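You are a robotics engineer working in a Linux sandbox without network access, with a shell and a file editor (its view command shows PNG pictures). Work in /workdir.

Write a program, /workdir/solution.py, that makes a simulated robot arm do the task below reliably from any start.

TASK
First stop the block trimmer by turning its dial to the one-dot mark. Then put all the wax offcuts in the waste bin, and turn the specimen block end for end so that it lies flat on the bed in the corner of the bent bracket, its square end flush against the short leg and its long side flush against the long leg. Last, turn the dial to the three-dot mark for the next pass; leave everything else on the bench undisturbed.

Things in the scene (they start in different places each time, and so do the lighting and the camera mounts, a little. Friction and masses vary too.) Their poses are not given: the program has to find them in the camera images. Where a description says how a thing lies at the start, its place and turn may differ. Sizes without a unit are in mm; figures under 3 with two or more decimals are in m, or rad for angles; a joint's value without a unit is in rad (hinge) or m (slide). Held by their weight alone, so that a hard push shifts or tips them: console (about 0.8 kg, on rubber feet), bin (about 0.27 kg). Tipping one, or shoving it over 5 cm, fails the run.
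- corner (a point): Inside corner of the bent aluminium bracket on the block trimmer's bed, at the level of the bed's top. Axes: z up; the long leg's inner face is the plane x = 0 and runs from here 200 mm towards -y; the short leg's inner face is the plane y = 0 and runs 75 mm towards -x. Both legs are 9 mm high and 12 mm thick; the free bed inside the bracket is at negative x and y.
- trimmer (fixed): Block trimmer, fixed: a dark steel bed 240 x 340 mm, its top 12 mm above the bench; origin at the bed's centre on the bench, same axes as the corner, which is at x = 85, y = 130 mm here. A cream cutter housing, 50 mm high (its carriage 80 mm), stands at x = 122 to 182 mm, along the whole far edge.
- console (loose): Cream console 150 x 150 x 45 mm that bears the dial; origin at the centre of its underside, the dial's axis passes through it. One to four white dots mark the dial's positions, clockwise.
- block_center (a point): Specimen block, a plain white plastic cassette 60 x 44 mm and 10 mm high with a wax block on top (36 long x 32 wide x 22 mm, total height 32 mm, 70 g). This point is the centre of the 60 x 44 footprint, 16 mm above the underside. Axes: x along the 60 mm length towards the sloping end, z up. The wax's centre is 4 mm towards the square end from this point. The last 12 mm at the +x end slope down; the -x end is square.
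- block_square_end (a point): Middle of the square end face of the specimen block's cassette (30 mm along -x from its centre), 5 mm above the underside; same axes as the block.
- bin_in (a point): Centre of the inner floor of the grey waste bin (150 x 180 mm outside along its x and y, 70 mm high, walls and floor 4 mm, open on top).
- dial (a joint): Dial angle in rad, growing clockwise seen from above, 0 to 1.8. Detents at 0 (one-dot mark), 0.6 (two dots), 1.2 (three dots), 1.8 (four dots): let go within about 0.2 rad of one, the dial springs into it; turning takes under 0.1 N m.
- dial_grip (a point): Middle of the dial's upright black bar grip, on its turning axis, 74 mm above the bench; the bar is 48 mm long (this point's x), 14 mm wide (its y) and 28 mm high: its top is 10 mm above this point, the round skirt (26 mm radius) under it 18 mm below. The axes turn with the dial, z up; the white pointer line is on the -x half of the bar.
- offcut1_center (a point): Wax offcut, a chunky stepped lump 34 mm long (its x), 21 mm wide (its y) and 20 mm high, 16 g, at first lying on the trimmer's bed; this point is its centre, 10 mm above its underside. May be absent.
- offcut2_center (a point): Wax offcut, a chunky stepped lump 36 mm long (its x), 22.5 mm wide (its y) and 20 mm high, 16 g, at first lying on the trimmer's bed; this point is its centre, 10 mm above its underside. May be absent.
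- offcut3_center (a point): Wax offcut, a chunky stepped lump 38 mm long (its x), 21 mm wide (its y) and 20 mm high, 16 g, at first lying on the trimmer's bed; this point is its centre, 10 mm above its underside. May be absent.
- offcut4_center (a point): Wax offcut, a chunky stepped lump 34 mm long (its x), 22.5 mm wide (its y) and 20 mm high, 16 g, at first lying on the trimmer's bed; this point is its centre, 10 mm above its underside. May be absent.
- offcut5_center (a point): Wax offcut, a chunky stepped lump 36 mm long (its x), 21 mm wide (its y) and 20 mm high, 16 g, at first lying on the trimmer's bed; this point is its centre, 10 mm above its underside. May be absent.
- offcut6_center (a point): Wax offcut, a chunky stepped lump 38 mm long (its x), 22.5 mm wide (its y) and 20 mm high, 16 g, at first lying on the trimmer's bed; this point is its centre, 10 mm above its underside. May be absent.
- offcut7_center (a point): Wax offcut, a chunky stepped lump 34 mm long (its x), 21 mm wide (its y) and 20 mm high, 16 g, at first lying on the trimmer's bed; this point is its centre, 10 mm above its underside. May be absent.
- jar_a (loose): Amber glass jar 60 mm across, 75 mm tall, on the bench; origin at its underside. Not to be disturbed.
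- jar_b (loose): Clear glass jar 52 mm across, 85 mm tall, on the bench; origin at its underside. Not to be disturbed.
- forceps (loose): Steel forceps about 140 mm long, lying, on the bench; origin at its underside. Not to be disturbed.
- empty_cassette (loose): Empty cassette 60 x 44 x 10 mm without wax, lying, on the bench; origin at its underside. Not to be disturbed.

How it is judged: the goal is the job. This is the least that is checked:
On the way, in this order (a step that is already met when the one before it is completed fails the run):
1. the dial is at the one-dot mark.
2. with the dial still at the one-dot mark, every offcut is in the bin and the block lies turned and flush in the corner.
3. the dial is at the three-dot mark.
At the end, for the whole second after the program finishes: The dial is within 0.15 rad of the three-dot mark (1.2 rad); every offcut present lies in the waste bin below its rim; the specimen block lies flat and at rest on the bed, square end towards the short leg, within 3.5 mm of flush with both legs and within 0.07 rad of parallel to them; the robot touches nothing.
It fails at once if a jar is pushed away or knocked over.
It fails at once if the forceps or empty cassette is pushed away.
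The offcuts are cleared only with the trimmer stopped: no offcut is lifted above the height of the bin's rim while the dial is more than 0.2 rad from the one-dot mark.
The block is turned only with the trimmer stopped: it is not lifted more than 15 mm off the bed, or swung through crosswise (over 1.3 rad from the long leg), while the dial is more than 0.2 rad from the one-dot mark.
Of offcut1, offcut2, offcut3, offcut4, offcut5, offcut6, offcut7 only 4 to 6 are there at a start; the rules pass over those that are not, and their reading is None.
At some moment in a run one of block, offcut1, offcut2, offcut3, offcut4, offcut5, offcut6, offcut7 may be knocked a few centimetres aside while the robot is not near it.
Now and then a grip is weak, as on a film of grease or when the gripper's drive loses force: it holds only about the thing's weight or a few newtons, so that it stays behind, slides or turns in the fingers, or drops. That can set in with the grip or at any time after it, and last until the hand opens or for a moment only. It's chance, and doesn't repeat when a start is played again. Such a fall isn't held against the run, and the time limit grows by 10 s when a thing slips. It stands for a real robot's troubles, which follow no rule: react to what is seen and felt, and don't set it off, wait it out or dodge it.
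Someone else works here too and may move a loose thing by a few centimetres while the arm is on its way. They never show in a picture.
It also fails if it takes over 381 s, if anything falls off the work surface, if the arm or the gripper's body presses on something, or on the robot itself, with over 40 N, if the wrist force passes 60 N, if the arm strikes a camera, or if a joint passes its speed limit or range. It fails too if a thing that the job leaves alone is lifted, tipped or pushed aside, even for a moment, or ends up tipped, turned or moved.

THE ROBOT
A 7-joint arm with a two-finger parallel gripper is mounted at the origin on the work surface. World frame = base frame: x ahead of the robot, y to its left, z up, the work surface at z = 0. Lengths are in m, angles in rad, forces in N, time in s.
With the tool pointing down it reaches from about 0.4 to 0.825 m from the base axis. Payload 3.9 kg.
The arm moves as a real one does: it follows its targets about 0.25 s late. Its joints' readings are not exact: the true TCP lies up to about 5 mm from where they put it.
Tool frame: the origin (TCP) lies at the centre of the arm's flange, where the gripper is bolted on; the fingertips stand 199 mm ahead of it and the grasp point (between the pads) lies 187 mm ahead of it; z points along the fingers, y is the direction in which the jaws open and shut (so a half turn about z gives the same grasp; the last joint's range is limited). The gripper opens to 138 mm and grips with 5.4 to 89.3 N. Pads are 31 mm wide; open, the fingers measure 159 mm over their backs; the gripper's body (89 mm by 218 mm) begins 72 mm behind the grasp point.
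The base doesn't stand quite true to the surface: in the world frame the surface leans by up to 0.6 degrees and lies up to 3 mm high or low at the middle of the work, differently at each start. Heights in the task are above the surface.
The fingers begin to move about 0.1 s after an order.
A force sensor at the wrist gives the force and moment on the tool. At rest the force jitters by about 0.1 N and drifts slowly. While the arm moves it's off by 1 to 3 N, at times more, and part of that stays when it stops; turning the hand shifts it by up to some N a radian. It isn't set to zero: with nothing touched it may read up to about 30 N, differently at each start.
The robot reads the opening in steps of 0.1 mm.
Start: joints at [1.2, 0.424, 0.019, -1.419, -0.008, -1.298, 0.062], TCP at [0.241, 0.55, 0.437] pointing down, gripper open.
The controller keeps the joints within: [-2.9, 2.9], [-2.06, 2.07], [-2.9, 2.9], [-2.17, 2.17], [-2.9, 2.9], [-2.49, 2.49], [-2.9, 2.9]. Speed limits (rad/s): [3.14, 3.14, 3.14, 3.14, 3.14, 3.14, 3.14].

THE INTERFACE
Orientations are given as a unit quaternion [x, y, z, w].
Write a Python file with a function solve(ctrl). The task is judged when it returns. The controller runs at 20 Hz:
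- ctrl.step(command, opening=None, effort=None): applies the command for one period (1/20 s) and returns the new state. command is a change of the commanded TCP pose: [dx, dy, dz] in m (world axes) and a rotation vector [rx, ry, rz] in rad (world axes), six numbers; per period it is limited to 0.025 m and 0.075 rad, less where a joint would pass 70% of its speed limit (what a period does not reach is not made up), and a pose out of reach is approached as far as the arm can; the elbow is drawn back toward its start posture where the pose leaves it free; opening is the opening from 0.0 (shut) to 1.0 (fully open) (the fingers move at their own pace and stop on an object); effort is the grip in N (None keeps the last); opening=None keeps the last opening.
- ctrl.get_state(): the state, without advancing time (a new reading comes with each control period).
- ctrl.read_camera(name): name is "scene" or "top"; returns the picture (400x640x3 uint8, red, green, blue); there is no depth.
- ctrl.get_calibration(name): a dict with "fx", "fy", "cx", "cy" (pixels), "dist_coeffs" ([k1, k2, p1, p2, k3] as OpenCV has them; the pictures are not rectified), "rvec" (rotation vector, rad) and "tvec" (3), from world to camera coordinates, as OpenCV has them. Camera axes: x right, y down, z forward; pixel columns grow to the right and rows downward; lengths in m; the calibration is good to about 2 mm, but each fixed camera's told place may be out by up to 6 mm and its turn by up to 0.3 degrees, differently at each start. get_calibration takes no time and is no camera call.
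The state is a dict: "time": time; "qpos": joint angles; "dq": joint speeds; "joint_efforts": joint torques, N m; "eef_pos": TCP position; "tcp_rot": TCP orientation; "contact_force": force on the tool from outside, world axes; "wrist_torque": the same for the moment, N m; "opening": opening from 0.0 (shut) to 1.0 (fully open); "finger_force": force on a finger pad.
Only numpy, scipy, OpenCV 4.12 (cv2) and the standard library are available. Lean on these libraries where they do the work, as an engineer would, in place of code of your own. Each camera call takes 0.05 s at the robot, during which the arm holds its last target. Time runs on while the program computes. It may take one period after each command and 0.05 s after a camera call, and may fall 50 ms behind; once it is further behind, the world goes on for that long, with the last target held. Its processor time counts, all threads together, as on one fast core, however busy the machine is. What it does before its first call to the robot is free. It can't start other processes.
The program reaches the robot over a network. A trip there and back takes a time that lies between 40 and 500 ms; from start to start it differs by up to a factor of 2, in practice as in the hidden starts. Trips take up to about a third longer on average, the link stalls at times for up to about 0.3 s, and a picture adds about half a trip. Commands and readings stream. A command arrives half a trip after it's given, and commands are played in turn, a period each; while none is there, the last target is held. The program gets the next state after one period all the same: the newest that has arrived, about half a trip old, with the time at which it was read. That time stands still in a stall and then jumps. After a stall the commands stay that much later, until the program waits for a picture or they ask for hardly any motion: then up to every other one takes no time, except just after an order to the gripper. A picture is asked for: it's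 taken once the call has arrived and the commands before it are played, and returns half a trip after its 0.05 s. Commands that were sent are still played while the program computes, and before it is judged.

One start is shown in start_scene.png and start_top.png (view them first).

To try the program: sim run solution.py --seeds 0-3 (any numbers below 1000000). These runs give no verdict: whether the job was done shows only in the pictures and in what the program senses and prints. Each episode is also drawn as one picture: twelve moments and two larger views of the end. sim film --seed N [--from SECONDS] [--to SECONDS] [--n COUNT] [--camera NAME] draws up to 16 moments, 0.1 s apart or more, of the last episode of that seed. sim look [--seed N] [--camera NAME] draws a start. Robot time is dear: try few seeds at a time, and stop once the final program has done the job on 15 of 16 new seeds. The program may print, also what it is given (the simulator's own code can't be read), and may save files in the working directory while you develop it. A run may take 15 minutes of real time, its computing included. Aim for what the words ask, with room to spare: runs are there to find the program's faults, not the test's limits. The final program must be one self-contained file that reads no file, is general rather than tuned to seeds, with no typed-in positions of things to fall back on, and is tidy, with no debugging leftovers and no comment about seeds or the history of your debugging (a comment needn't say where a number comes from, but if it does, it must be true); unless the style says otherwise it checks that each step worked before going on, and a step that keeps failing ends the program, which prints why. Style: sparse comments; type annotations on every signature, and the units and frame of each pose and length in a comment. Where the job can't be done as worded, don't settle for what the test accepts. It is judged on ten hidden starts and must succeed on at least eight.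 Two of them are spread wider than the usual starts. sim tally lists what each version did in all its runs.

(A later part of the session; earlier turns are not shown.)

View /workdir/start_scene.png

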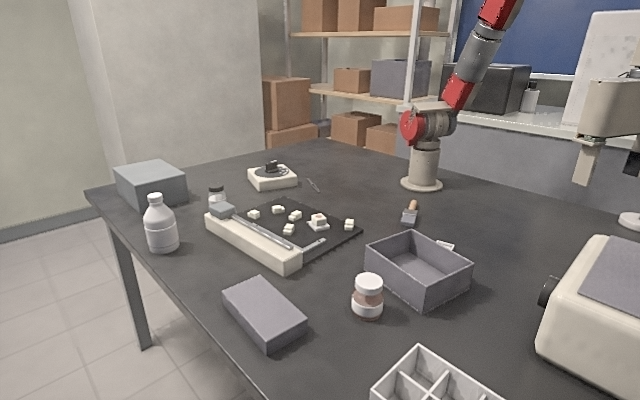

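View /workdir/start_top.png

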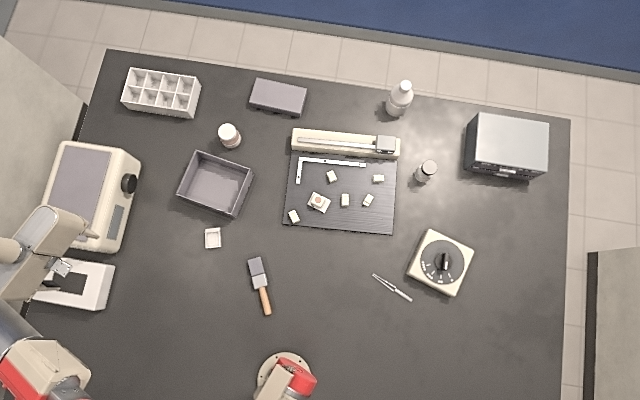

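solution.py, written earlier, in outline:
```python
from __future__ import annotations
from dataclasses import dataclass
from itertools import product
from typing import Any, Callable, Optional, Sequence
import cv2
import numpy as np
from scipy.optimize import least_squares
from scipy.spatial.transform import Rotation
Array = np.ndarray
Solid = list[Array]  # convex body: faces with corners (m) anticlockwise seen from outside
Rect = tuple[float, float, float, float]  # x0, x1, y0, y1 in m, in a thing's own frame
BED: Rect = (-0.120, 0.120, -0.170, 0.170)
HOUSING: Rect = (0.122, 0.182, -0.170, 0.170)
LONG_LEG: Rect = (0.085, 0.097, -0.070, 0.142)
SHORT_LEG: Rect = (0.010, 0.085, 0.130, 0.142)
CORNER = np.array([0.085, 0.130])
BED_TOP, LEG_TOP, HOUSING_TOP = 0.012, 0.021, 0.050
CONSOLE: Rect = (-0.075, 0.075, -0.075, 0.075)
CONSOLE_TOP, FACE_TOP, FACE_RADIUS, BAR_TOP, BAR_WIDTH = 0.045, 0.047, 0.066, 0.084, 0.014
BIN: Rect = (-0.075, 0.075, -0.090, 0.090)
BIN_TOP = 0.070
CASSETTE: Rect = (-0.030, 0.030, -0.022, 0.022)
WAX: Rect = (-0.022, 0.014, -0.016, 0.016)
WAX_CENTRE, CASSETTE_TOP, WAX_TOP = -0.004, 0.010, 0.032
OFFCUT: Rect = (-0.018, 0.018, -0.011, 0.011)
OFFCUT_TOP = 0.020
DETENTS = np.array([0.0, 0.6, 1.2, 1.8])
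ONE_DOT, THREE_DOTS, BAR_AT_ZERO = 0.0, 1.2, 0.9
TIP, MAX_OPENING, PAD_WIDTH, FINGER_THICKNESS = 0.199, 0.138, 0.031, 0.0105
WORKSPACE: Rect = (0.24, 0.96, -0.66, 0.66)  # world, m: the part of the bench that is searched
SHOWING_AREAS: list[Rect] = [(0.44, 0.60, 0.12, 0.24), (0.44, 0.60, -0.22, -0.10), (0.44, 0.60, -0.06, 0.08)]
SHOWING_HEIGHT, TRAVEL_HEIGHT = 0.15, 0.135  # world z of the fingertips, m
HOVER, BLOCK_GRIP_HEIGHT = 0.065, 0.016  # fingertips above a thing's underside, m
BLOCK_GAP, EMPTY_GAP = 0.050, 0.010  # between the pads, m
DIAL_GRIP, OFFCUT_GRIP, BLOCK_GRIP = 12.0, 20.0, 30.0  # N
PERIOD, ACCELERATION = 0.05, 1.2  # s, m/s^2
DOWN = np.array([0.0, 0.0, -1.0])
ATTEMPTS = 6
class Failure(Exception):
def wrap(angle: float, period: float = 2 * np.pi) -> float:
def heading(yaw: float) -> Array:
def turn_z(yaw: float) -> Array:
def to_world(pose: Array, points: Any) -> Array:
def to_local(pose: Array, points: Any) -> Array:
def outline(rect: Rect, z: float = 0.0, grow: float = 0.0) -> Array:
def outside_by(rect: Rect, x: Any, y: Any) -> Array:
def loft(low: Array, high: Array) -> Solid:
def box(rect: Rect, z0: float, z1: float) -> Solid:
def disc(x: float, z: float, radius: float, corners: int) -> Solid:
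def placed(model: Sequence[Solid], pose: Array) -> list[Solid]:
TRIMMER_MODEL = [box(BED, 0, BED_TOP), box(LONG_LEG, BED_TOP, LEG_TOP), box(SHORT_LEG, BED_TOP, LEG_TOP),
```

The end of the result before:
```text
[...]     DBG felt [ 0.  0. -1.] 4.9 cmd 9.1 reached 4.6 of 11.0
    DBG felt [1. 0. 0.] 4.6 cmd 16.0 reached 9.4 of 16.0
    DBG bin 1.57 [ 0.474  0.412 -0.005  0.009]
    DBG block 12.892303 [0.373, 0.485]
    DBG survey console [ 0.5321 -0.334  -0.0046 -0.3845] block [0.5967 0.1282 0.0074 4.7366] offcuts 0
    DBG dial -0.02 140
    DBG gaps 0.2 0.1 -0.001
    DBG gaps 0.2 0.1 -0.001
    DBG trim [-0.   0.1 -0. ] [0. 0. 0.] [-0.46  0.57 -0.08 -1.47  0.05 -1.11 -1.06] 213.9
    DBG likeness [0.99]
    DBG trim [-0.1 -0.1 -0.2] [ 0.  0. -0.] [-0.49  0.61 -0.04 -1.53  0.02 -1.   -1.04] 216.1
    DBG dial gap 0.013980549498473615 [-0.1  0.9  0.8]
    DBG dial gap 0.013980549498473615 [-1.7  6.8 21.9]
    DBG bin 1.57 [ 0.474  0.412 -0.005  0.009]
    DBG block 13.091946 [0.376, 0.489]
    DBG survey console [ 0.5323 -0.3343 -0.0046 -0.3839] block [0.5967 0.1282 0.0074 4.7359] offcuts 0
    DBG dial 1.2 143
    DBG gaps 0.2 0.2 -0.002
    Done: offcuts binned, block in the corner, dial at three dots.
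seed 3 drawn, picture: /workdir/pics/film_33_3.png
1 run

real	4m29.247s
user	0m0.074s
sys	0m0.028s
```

```bash
cd /workdir; cat > dev/fing.py <<'E'
import sys,pickle;sys.path.insert(0,'.')
from solution import *
import solution as S
out=[]
for seed in sys.argv[1:]:
  log,pics,cal=pickle.load(open(f'data/run{seed}.pkl','rb'))
  cams={n:Camera(cal[n]) for n in cal}
  first={n:View(cams[n],np.mean([p[2] for p in pics[:4] if p[0]==n],0,np.float32)) for n in cal}
  row=[]
  for n,i,im in pics[4:10]:
    st=log[i+2][1]
    if abs(Rotation.from_quat(st['tcp_rot']).as_matrix()[2,2])>.9: row.append(np.zeros((320,320,3),'u1'));continue
    cam=cams[n];tip=st['eef_pos']+Rotation.from_quat(st['tcp_rot']).apply([0,0,TIP-.02]);o=np.round(cam.project(tip))-20
    v=cv2.resize(im[int(o[1]):int(o[1])+40,int(o[0]):int(o[0])+40,::-1],None,fx=8,fy=8,interpolation=cv2.INTER_CUBIC)
    cv2.circle(v,tuple(((cam.project(st['eef_pos']+Rotation.from_quat(st['tcp_rot']).apply([0,0,TIP]))-o+.5)*8).astype(int)),3,(0,0,255),-1)
    print(seed,n,sight_fingers(View(cam,im.astype('f4')),first[n],st))
    for s in hand_model(st,.08):
        cv2.polylines(v,[cv2.convexHull(np.round((cam.project(np.vstack(s))-o+.5)*8).astype(np.int32))],True,(0,255,0),1)
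    row.append(v)
  out.append(np.hstack(row))
cv2.imwrite('pics/a.png',np.vstack(out))
E
python3 dev/fing.py 3; cat > dev/lg.py <<'E'
import sys,pickle,numpy as np
from scipy.spatial.transform import Rotation as R
np.set_printoptions(precision=1,suppress=True,linewidth=200)
log,pics,cal=pickle.load(open(f'data/run{sys.argv[1]}.pkl','rb'))
a,b,k=float(sys.argv[2]),float(sys.argv[3]),int(sys.argv[4])
L=[(c,s) for c,s in log if a<=s['time']<=b];cum=np.cumsum([c[0][:3] for c,s in L],0)
tip=lambda s:s['eef_pos']+R.from_quat(s['tcp_rot']).apply([0,0,.199])
for i in range(0,len(L),k):
    c,s=L[i];print('%.2f'%s['time'],cum[i]*1e3,(tip(s)-tip(L[0][1]))*1e3,'F',s['contact_force']-L[0][1]['contact_force'],'%.1f %.1f'%(s['opening']*138,s['finger_force']),s['dq'])
E
python3 dev/lg.py 3 17 23 8; echo; python3 dev/lg.py 3 30 37 4; echo; python3 dev/lg.py 3 192 208 5
```

View /workdir/pics/a.png

View /workdir/pics/film_33_3.png

```text
DBG fingers [ 0.   -1.25] [ 1.4 -0.8] 0.33 0.21
3 top True
DBG fingers [ 2.5 -7.5] [  6.78 -10.63] 0.73 0.28
3 scene False
DBG fingers [1.25 1.25] [0.39 0.86] 0.51 0.19
3 top True
DBG fingers [-1.25 -7.5 ] [-0.27 -8.68] 0.72 0.29
3 scene True
DBG fingers [0. 0.] [-0.39 -0.51] 0.45 0.2
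3 top True
DBG fingers [ 1.25 -5.  ] [ 0.98 -4.69] 0.63 0.35
3 scene True
17.01 [0. 0. 0.] [0. 0. 0.] F [0. 0. 0.] 55.0 0.0 [-0. -0.  0.  0. -0. -0.  0.]
17.38 [0. 0. 0.] [ 1.2 -0.3  0.6] F [0.2 0.1 0.1] 55.0 0.0 [-0. -0.  0.  0. -0. -0.  0.]
20.33 [-0.  -0.5  0.1] [ 0.4 -1.5  0.5] F [0.1 0.2 0. ] 55.0 0.0 [ 0.  0. -0.  0.  0.  0.  0.]
20.72 [ -2.3 -35.7   9.1] [ 0.1 -1.7  1. ] F [-0.5  0.1 -0. ] 50.4 0.0 [-0.  -0.  -0.  -0.  -0.   0.  -0.1]
21.15 [   1.2 -124.6   25.3] [ 15.5 -17.   -1.7] F [0.2 1.2 0.2] 50.0 0.0 [-0.2 -0.3 -0.  -0.2 -0.2  0.5 -0.5]
21.52 [  23.3 -248.4   39.3] [ 42.3 -64.2  -4.7] F [ 0.1  1.1 -0.2] 50.0 0.0 [-0.8 -0.3 -0.  -0.1  0.1  0.8 -1.5]
21.93 [  58.6 -364.5   45.7] [  54.9 -135.7  -12.6] F [-0.1 -0.   0.6] 50.0 0.0 [-1.1 -0.   0.5  0.3  0.8  0.1 -2. ]
22.34 [  85.8 -437.5   45.9] [  76.8 -202.4  -11.7] F [-1.5  2.1  0.6] 50.0 0.0 [-0.9  0.3  0.4  0.6  0.5 -0.6 -1.7]
22.73 [  92.6 -455.2   45.4] [  83.5 -267.4  -14.3] F [2.1 0.  0.4] 50.0 0.0 [-0.3  0.2  0.1  0.4 -0.  -0.4 -0.7]

30.01 [ 0.   0.  -0.4] [0. 0. 0.] F [0. 0. 0.] 50.0 0.0 [ 0.  0. -0. -0.  0.  0. -0.]
30.23 [ 0.   0.  -1.8] [ 0.  -0.  -1.6] F [-0.1 -0.2  0. ] 50.0 0.0 [ 0.  0. -0. -0.  0.  0. -0.]
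30.43 [ 0.   0.  -3.3] [-0.   0.  -3.1] F [ 0.2 -0.5 -0.4] 50.0 0.0 [ 0.  0. -0. -0.  0.  0. -0.]
30.64 [ 0.   0.  -4.1] [-0.   0.  -4.6] F [-0.2 -0.2 -0.4] 50.0 0.0 [ 0.  0. -0. -0.  0.  0. -0.]
30.84 [ 0.   0.  -4.1] [-0.   0.  -6.1] F [-0.2  0.1 -0.1] 50.0 0.0 [ 0.  0. -0. -0.  0.  0. -0.]
31.03 [ 0.   0.  -4.1] [-0.   0.  -7.1] F [-0.2  0.2  0.1] 50.0 0.0 [ 0.  0. -0. -0.  0.  0. -0.]
31.23 [ 0.   0.  -4.1] [ 0.   0.  -7.4] F [-0.1 -0.  -0.2] 50.0 0.0 [ 0. -0. -0.  0.  0.  0. -0.]
31.43 [ 0.   0.  -4.1] [-0.   0.  -7.4] F [-0.1 -0.  -0.2] 50.0 0.0 [ 0. -0. -0.  0.  0. -0. -0.]
31.60 [ 0.   0.  -4.1] [-0.1  0.  -7.5] F [-0.2  0.  -0.1] 35.2 0.0 [-0. -0. -0. -0.  0. -0.  0.]
31.84 [ 0.   0.  -4.1] [-0.2  1.2 -7.5] F [0.6 1.3 0.3] 14.0 12.0 [-0.  0. -0. -0.  0.  0.  0.]
32.02 [-0.   0.  -4.1] [-0.2  1.2 -7.5] F [0.8 1.8 0.3] 14.0 12.0 [ 0. -0. -0. -0. -0.  0.  0.]
32.20 [-0.   0.  -4.1] [-0.2  1.2 -7.5] F [0.8 2.1 0. ] 14.0 12.0 [ 0.  0. -0.  0. -0. -0.  0.]
32.42 [-0.  -0.  -4.1] [-0.2  1.2 -7.5] F [1.  2.5 0.5] 14.0 12.0 [-0.   0.   0.   0.   0.   0.  -0.1]
32.64 [-0.  -0.  -4.1] [-0.3  0.8 -7.7] F [-0.9  5.7 13.5] 14.0 12.0 [-0.1 -0.   0.1 -0.  -0.1 -0.  -0.4]
32.83 [-0.  -0.  -4.1] [-0.3  0.7 -7.8] F [-3.6  7.9 21.1] 14.0 12.0 [-0.1 -0.   0.1 -0.  -0.1  0.  -0.6]
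33.03 [-0.  -0.  -4.1] [-0.3  0.5 -7.8] F [-3.   7.2 20.2] 14.0 12.0 [-0.1 -0.   0.1 -0.  -0.1  0.  -0.7]
33.24 [-0.  -0.  -4.1] [-0.3  0.4 -7.8] F [-2.5  7.2 20.3] 14.0 12.0 [-0.1 -0.   0.1 -0.  -0.1  0.  -0.5]
33.42 [-0.  -0.  -4.1] [-0.3  0.3 -7.8] F [-2.4  6.2 19.8] 14.0 12.0 [-0.  -0.   0.  -0.  -0.   0.  -0.3]
33.62 [-0.  -0.  -4.1] [-0.2  0.3 -7.8] F [-2.5  6.7 19.5] 14.0 12.0 [-0.   0.  -0.  -0.  -0.  -0.  -0.1]
33.83 [-0.  -0.  -4.1] [-0.2  0.3 -7.8] F [-1.9  6.1 18.2] 14.0 12.0 [ 0.  0. -0.  0.  0.  0. -0.]
34.03 [-0.  -0.  -4.1] [-0.3  0.3 -7.8] F [-0.3  4.9 16.5] 14.0 12.0 [ 0.  0. -0.  0.  0.  0. -0.]
34.21 [-0.  -0.  -4.1] [ -1.   -1.6 -10.6] F [ 0.4  0.1 -3.9] 25.1 0.0 [-0.  -0.  -0.1 -0.   0.   0.1 -0. ]
34.41 [-0.  -0.  -4.1] [-4.8 -3.3 -8.7] F [-1.  -0.6  0.3] 39.7 0.0 [ 0. -0. -0.  0.  0. -0. -0.]
34.63 [-0.  -0.  -4.1] [-3.1 -0.4 -9.9] F [-0.2  0.7 -2.2] 40.0 0.0 [ 0.  -0.  -0.   0.   0.  -0.1 -0. ]
34.83 [-0.  -0.  10.3] [-0.6  3.2 -8.1] F [-0.   0.5  0.1] 40.0 0.0 [ 0.1  0.  -0.   0.   0.   0.  -0. ]
35.02 [-0.  -0.  39.9] [ 2.1  2.1 -7.2] F [-0.4  0.1 -0.9] 40.0 0.0 [-0.  0. -0.  0.  0. -0. -0.]
35.20 [-0.  -0.  64.5] [-0.1  1.4 -4.5] F [ 0.   0.  -2.1] 40.0 0.0 [ 0.  -0.  -0.   0.1  0.  -0.2 -0. ]
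35.43 [ 1.2  2.  68.7] [ 0.1 -0.  23.5] F [-0.1  0.4 -0.9] 40.0 0.0 [ 0.  -0.2 -0.   0.1  0.  -0.3 -0. ]
35.62 [10.  17.5 70.4] [ 0.4 -0.4 49.5] F [-0.6 -0.9  0.4] 40.0 0.0 [ 0.  -0.1 -0.   0.1  0.  -0.2 -0. ]
35.84 [25.3 47.4 73.6] [ 0.6  1.1 62.3] F [-0.2 -0.1 -0.6] 40.0 0.0 [ 0.  -0.  -0.   0.   0.  -0.1 -0. ]
36.03 [44.2 90.9 78.1] [ 3.7  7.1 65.5] F [-0.1  0.5 -0.5] 40.0 0.0 [ 0.1 -0.  -0.   0.  -0.  -0.   0.1]
36.23 [ 63.  146.7  83.8] [16.2 30.7 68.7] F [-0.1 -0.6 -0.2] 40.0 0.0 [ 0.3 -0.   0.1  0.  -0.  -0.   0.2]
36.42 [ 78.1 213.5  90.3] [36.7 72.8 72.7] F [-0.5 -0.8 -0.5] 40.0 0.0 [ 0.3 -0.   0.   0.  -0.  -0.   0.3]
36.61 [ 86.2 288.9  97.6] [ 53.7 117.2  77.3] F [-1.7 -0.2  0.8] 40.0 0.0 [ 0.4 -0.   0.1  0.  -0.  -0.   0.3]
36.83 [ 84.5 370.  105.4] [ 72.9 186.5  84.2] F [-1.8  0.2 -0.2] 40.0 0.0 [ 0.5 -0.1  0.1  0.  -0.  -0.1  0.4]

192.03 [0. 0. 0.] [0. 0. 0.] F [0. 0. 0.] 32.1 29.7 [ 0.   0.  -0.1  0.   0.   0.  -0. ]
192.30 [0. 0. 0.] [-0.1  0.7 -0. ] F [ 0.1 -0.2 -0.5] 32.1 29.7 [ 0.  0. -0.  0.  0.  0. -0.]
192.55 [ 0.1 -0.  -0.1] [ 0.1  0.8 -0. ] F [ 0.  -0.2 -0.3] 32.1 29.7 [ 0.  0. -0.  0.  0. -0. -0.]
192.80 [ 0.1 -0.  -0.1] [ 0.1  0.7 -0. ] F [ 0.  -0.  -0.2] 32.1 29.7 [ 0.  0. -0.  0.  0.  0. -0.]
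193.06 [ 0.1 -0.  -0.1] [ 0.3  0.7 -0.1] F [ 0.  -0.2 -0.2] 32.1 29.7 [ 0.  0. -0.  0.  0.  0. -0.]
193.29 [ 0.1 -0.  -0.1] [ 0.4  0.7 -0.1] F [ 0.1  0.  -0.3] 32.1 29.7 [ 0.  0. -0.  0.  0. -0. -0.]
193.52 [ 0.1 -0.  -1.9] [ 0.4  0.7 -0.1] F [ 0.1 -0.1 -0.4] 32.1 29.7 [ 0.  0. -0.  0.  0.  0. -0.]
193.79 [ 0.1 -0.  -3.7] [ 0.3  0.7 -0.4] F [-0.1  0.3 -0.4] 32.1 29.7 [ 0.  0. -0.  0.  0. -0. -0.]
194.03 [ 0.1 -0.  -5.6] [ 0.2  0.7 -1.9] F [-0.2 -0.1  0.2] 32.1 29.7 [ 0.  0. -0.  0.  0.  0. -0.]
194.31 [ 0.1 -0.  -7.4] [ 0.2  0.6 -3.9] F [0.1 0.1 0.1] 32.1 29.7 [ 0.  0. -0.  0.  0.  0. -0.]
194.55 [ 0.1 -0.  -9.2] [ 0.4  0.6 -4.7] F [-0.9  0.2  4.6] 32.1 29.7 [ 0.  0. -0.  0.  0. -0. -0.]
194.80 [ 0.1 -0.  -3.2] [ 0.4  0.6 -4.8] F [-2.6 -0.2 13.1] 32.1 29.7 [ 0.  0. -0.  0.  0.  0. -0.]
195.04 [ 0.1 -0.  -3.2] [ 0.6  0.6 -4.7] F [-2.7 -0.5 11.2] 32.1 29.7 [ 0.  0. -0.  0.  0. -0. -0.]
195.30 [ 0.1 -0.  -3.2] [ 0.6  0.7 -4.7] F [-0.5 -0.4  4.6] 32.1 29.7 [ 0. -0. -0. -0.  0.  0. -0.]
195.55 [ 0.1 -0.  -3.2] [ 0.6  0.7 -4.7] F [-0.4 -0.5  3.8] 32.1 29.7 [ 0.  0. -0.  0.  0.  0. -0.]
195.80 [ 1.2 -0.  -3.2] [ 0.6  0.7 -4.7] F [ 0.1 -0.   2.4] 32.1 29.7 [ 0.  0. -0. -0.  0. -0. -0.]
196.05 [ 3.   0.  -3.2] [-0.3  0.7 -4.5] F [-0.7 -0.2 -0.1] 32.1 29.7 [ 0.  0. -0.  0.  0. -0. -0.]
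196.30 [ 4.9  0.1 -3.2] [ 1.5  0.8 -3.1] F [-0.3 -0.1 -0.1] 32.1 29.7 [ 0.  0. -0.  0.  0. -0. -0.]
196.56 [ 6.7  0.1 -3.2] [ 4.   0.9 -1.2] F [ 0.1  0.  -0.1] 32.1 29.7 [ 0.  0. -0.  0.  0. -0. -0.]
196.78 [ 8.5  0.2 -3.2] [ 5.8  1.  -0.9] F [-0.3  0.1 -0.2] 32.1 29.7 [ 0.  0. -0.  0.  0. -0. -0.]
197.05 [10.3  0.2 -3.2] [ 7.1  0.9 -2.7] F [-0.3  0.1 -0.3] 32.1 29.7 [ 0.  0. -0.  0.  0. -0. -0.]
197.30 [12.2  0.3 -3.2] [ 8.8  0.9 -3.1] F [-0.3  0.3 -0.4] 32.1 29.7 [ 0.  0. -0.  0.  0. -0. -0.]
197.53 [14.   0.3 -3.2] [ 9.8  0.8 -3.3] F [-0.6  0.2  0. ] 32.1 29.7 [-0.  0. -0.  0.  0. -0. -0.]
197.80 [15.8  0.4 -3.2] [10.   0.5 -3.5] F [-2.6 -0.4  0.5] 32.1 29.6 [ 0.  0. -0.  0.  0. -0. -0.]
198.05 [ 9.4  0.2 -3.2] [10.1  0.9 -4.3] F [-6.9 -1.1  1.6] 32.1 29.6 [ 0.  0. -0.  0.  0. -0. -0.]
198.29 [ 9.2  0.2 -3.2] [10.2  0.9 -4.2] F [-8.1 -1.4  3.4] 32.1 29.6 [ 0.  0. -0.  0.  0. -0. -0.]
198.55 [ 9.2  0.2 -3.2] [10.1  0.9 -4.3] F [-7.1 -1.6  5.7] 32.1 29.6 [ 0. -0. -0. -0.  0.  0.  0.]
198.80 [ 9.2  0.2 -3.2] [10.   0.9 -4.4] F [-7.2 -1.4  8.5] 32.1 29.6 [ 0. -0. -0. -0.  0.  0. -0.]
199.03 [ 9.2  0.6 -3.2] [10.   0.9 -4.4] F [-7.  -1.5  8.2] 32.1 29.6 [ 0. -0. -0. -0.  0.  0. -0.]
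199.30 [ 9.2  2.4 -3.2] [10.   0.9 -4.4] F [-6.7 -1.5  7.7] 32.1 29.6 [ 0.  0. -0.  0.  0.  0. -0.]
199.54 [ 9.1  4.2 -3.2] [10.   0.9 -4.4] F [-6.6 -1.5  7.3] 32.1 29.6 [ 0.  0. -0. -0.  0.  0.  0.]
199.76 [ 9.1  6.1 -3.2] [10.   0.9 -4.4] F [-6.2 -1.4  7. ] 32.1 29.6 [ 0. -0. -0.  0. -0.  0.  0.]
200.05 [ 9.   7.9 -3.2] [10.   1.  -4.4] F [-6.2 -1.6  6.7] 32.1 29.6 [ 0.  0. -0. -0.  0.  0.  0.]
200.28 [ 9.   9.7 -3.2] [ 9.9  1.6 -4.4] F [-5.6 -2.7  5.5] 32.1 29.6 [ 0.  0.  0. -0.  0.  0.  0.]
200.55 [ 8.9 11.5 -3.2] [ 9.8  4.3 -4.4] F [-5.1 -2.3  5. ] 32.1 29.6 [ 0. -0.  0. -0.  0.  0.  0.]
200.81 [ 8.9 13.4 -3.2] [ 9.7  7.5 -4.4] F [-4.5 -2.3  4.6] 32.1 29.6 [ 0. -0.  0.  0.  0.  0.  0.]
201.04 [ 8.9 15.2 -3.2] [ 9.6 10.4 -4.4] F [-4.3 -2.3  4.6] 32.1 29.6 [ 0.  0.  0. -0. -0.  0.  0.]
201.30 [ 8.8 16.2 -3.2] [ 9.5 12.5 -4.5] F [-3.9 -4.2  4.1] 32.1 29.6 [ 0. -0. -0. -0. -0.  0.  0.]
201.54 [ 8.8 16.2 -3.2] [ 9.6 12.7 -4.4] F [-4.3 -4.7  3.1] 32.1 29.6 [ 0.  0. -0.  0. -0.  0.  0.]
201.80 [ 8.8 16.2 -3.2] [ 9.7 12.7 -4.3] F [-3.8 -4.5  2.1] 32.1 29.6 [ 0. -0. -0. -0. -0.  0.  0.]
202.03 [ 8.8 15.9 -4.2] [ 9.6 12.7 -4.3] F [-3.6 -4.5  1.9] 32.1 29.6 [ 0. -0. -0.  0.  0.  0.  0.]
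202.29 [ 8.8 15.9 -4.2] [ 9.6 12.7 -4.3] F [-3.6 -4.2  1.8] 32.1 29.6 [-0.  0. -0.  0.  0.  0. -0.]
202.55 [ 8.8 15.9 -4.2] [ 9.6 12.7 -4.3] F [-4.2 -4.4  2.2] 32.1 29.6 [ 0. -0. -0.  0.  0.  0.  0.]
202.79 [ 8.8 15.9 -4.2] [ 9.6 12.7 -4.3] F [-4.4 -4.3  2.2] 32.1 29.6 [ 0. -0. -0. -0.  0.  0. -0.]
203.05 [ 8.8 15.9 -4.2] [ 9.6 12.7 -4.3] F [-4.2 -4.4  2.1] 32.1 29.6 [ 0. -0. -0. -0. -0. -0. -0.]
203.29 [ 8.8 15.9 -4.2] [ 9.4 21.8 -4.5] F [-1.3 -0.   0.5] 49.6 0.0 [ 0.1 -0.   0.  -0.   0.  -0.1 -0. ]
203.55 [ 8.8 15.9 -4.2] [ 9.9 21.2 -4.5] F [ 0.1 -0.8  0.3] 50.0 0.0 [-0.  0.  0. -0. -0. -0. -0.]
203.80 [ 8.8 15.9 10.4] [ 9.9 18.2 -4.4] F [-0.2 -0.3  0.1] 50.0 0.0 [-0.  0. -0. -0. -0. -0. -0.]
204.03 [ 8.8 15.9 21.9] [ 9.  16.7 -2.7] F [ 0.4 -0.1  0.1] 50.0 0.0 [-0.  -0.   0.  -0.  -0.  -0.1  0. ]
204.28 [ 8.8 15.9 50.6] [ 4.4 15.2  9.4] F [-0.4  0.6  0.1] 50.0 0.0 [-0.  -0.1  0.   0.1 -0.  -0.1 -0. ]
204.53 [ 8.8 15.9 90.6] [ 8.2 16.4 23.8] F [ 0.5  0.7 -0.3] 50.0 0.0 [-0.  -0.1 -0.   0.1 -0.  -0.2  0. ]
204.80 [  8.6  16.9 105.7] [ 9.3 16.  56.6] F [-0.7  0.8  1. ] 50.0 0.0 [-0.  -0.2  0.   0.1 -0.  -0.3 -0. ]
205.05 [ -0.2  47.8 111.5] [ 9.9 14.9 91.5] F [ 0.8 -0.4  1.7] 50.0 0.0 [-0.  -0.1  0.   0.1 -0.  -0.2  0. ]
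205.30 [-24.1 111.5 123.7] [  8.8  16.5 104.4] F [ 0.3 -0.7 -0.1] 50.0 0.0 [ 0.1 -0.  -0.1  0.  -0.1 -0.1  0.2]
205.55 [-67.  192.1 140.2] [ -2.2  55.7 112.5] F [ 0.8  0.5 -0.2] 50.0 0.0 [ 0.4 -0.  -0.   0.   0.  -0.1  0.5]
205.79 [-128.7  273.5  158.7] [-26.4 117.6 124.8] F [0.7 0.2 0.6] 50.0 0.0 [ 0.5 -0.1  0.   0.1  0.  -0.1  0.8]
206.06 [-202.   342.5  177. ] [-70.8 198.9 141.5] F [ 0.8 -2.1 -0.1] 50.0 0.0 [ 0.6 -0.1  0.   0.1 -0.  -0.1  0.9]
206.31 [-273.6  391.5  192.8] [-131.6  277.7  159.5] F [-0.6 -0.  -0.4] 50.0 0.0 [ 0.6 -0.1  0.   0.1 -0.  -0.2  1. ]
206.53 [-327.8  419.5  204. ] [-196.6  339.1  175.7] F [-2.1 -0.1  0.3] 50.0 0.0 [ 0.6 -0.1  0.   0.1 -0.  -0.1  0.9]
206.80 [-348.9  428.6  208.2] [-277.2  394.5  192.3] F [-3.2  0.6  0. ] 50.0 0.0 [ 0.5 -0.   0.1  0.1  0.  -0.1  0.7]
207.04 [-348.9  428.6  208.2] [-327.5  420.1  202.9] F [ 0.2 -0.7  0.5] 50.0 0.0 [ 0.3 -0.   0.   0.  -0.  -0.1  0.4]
```

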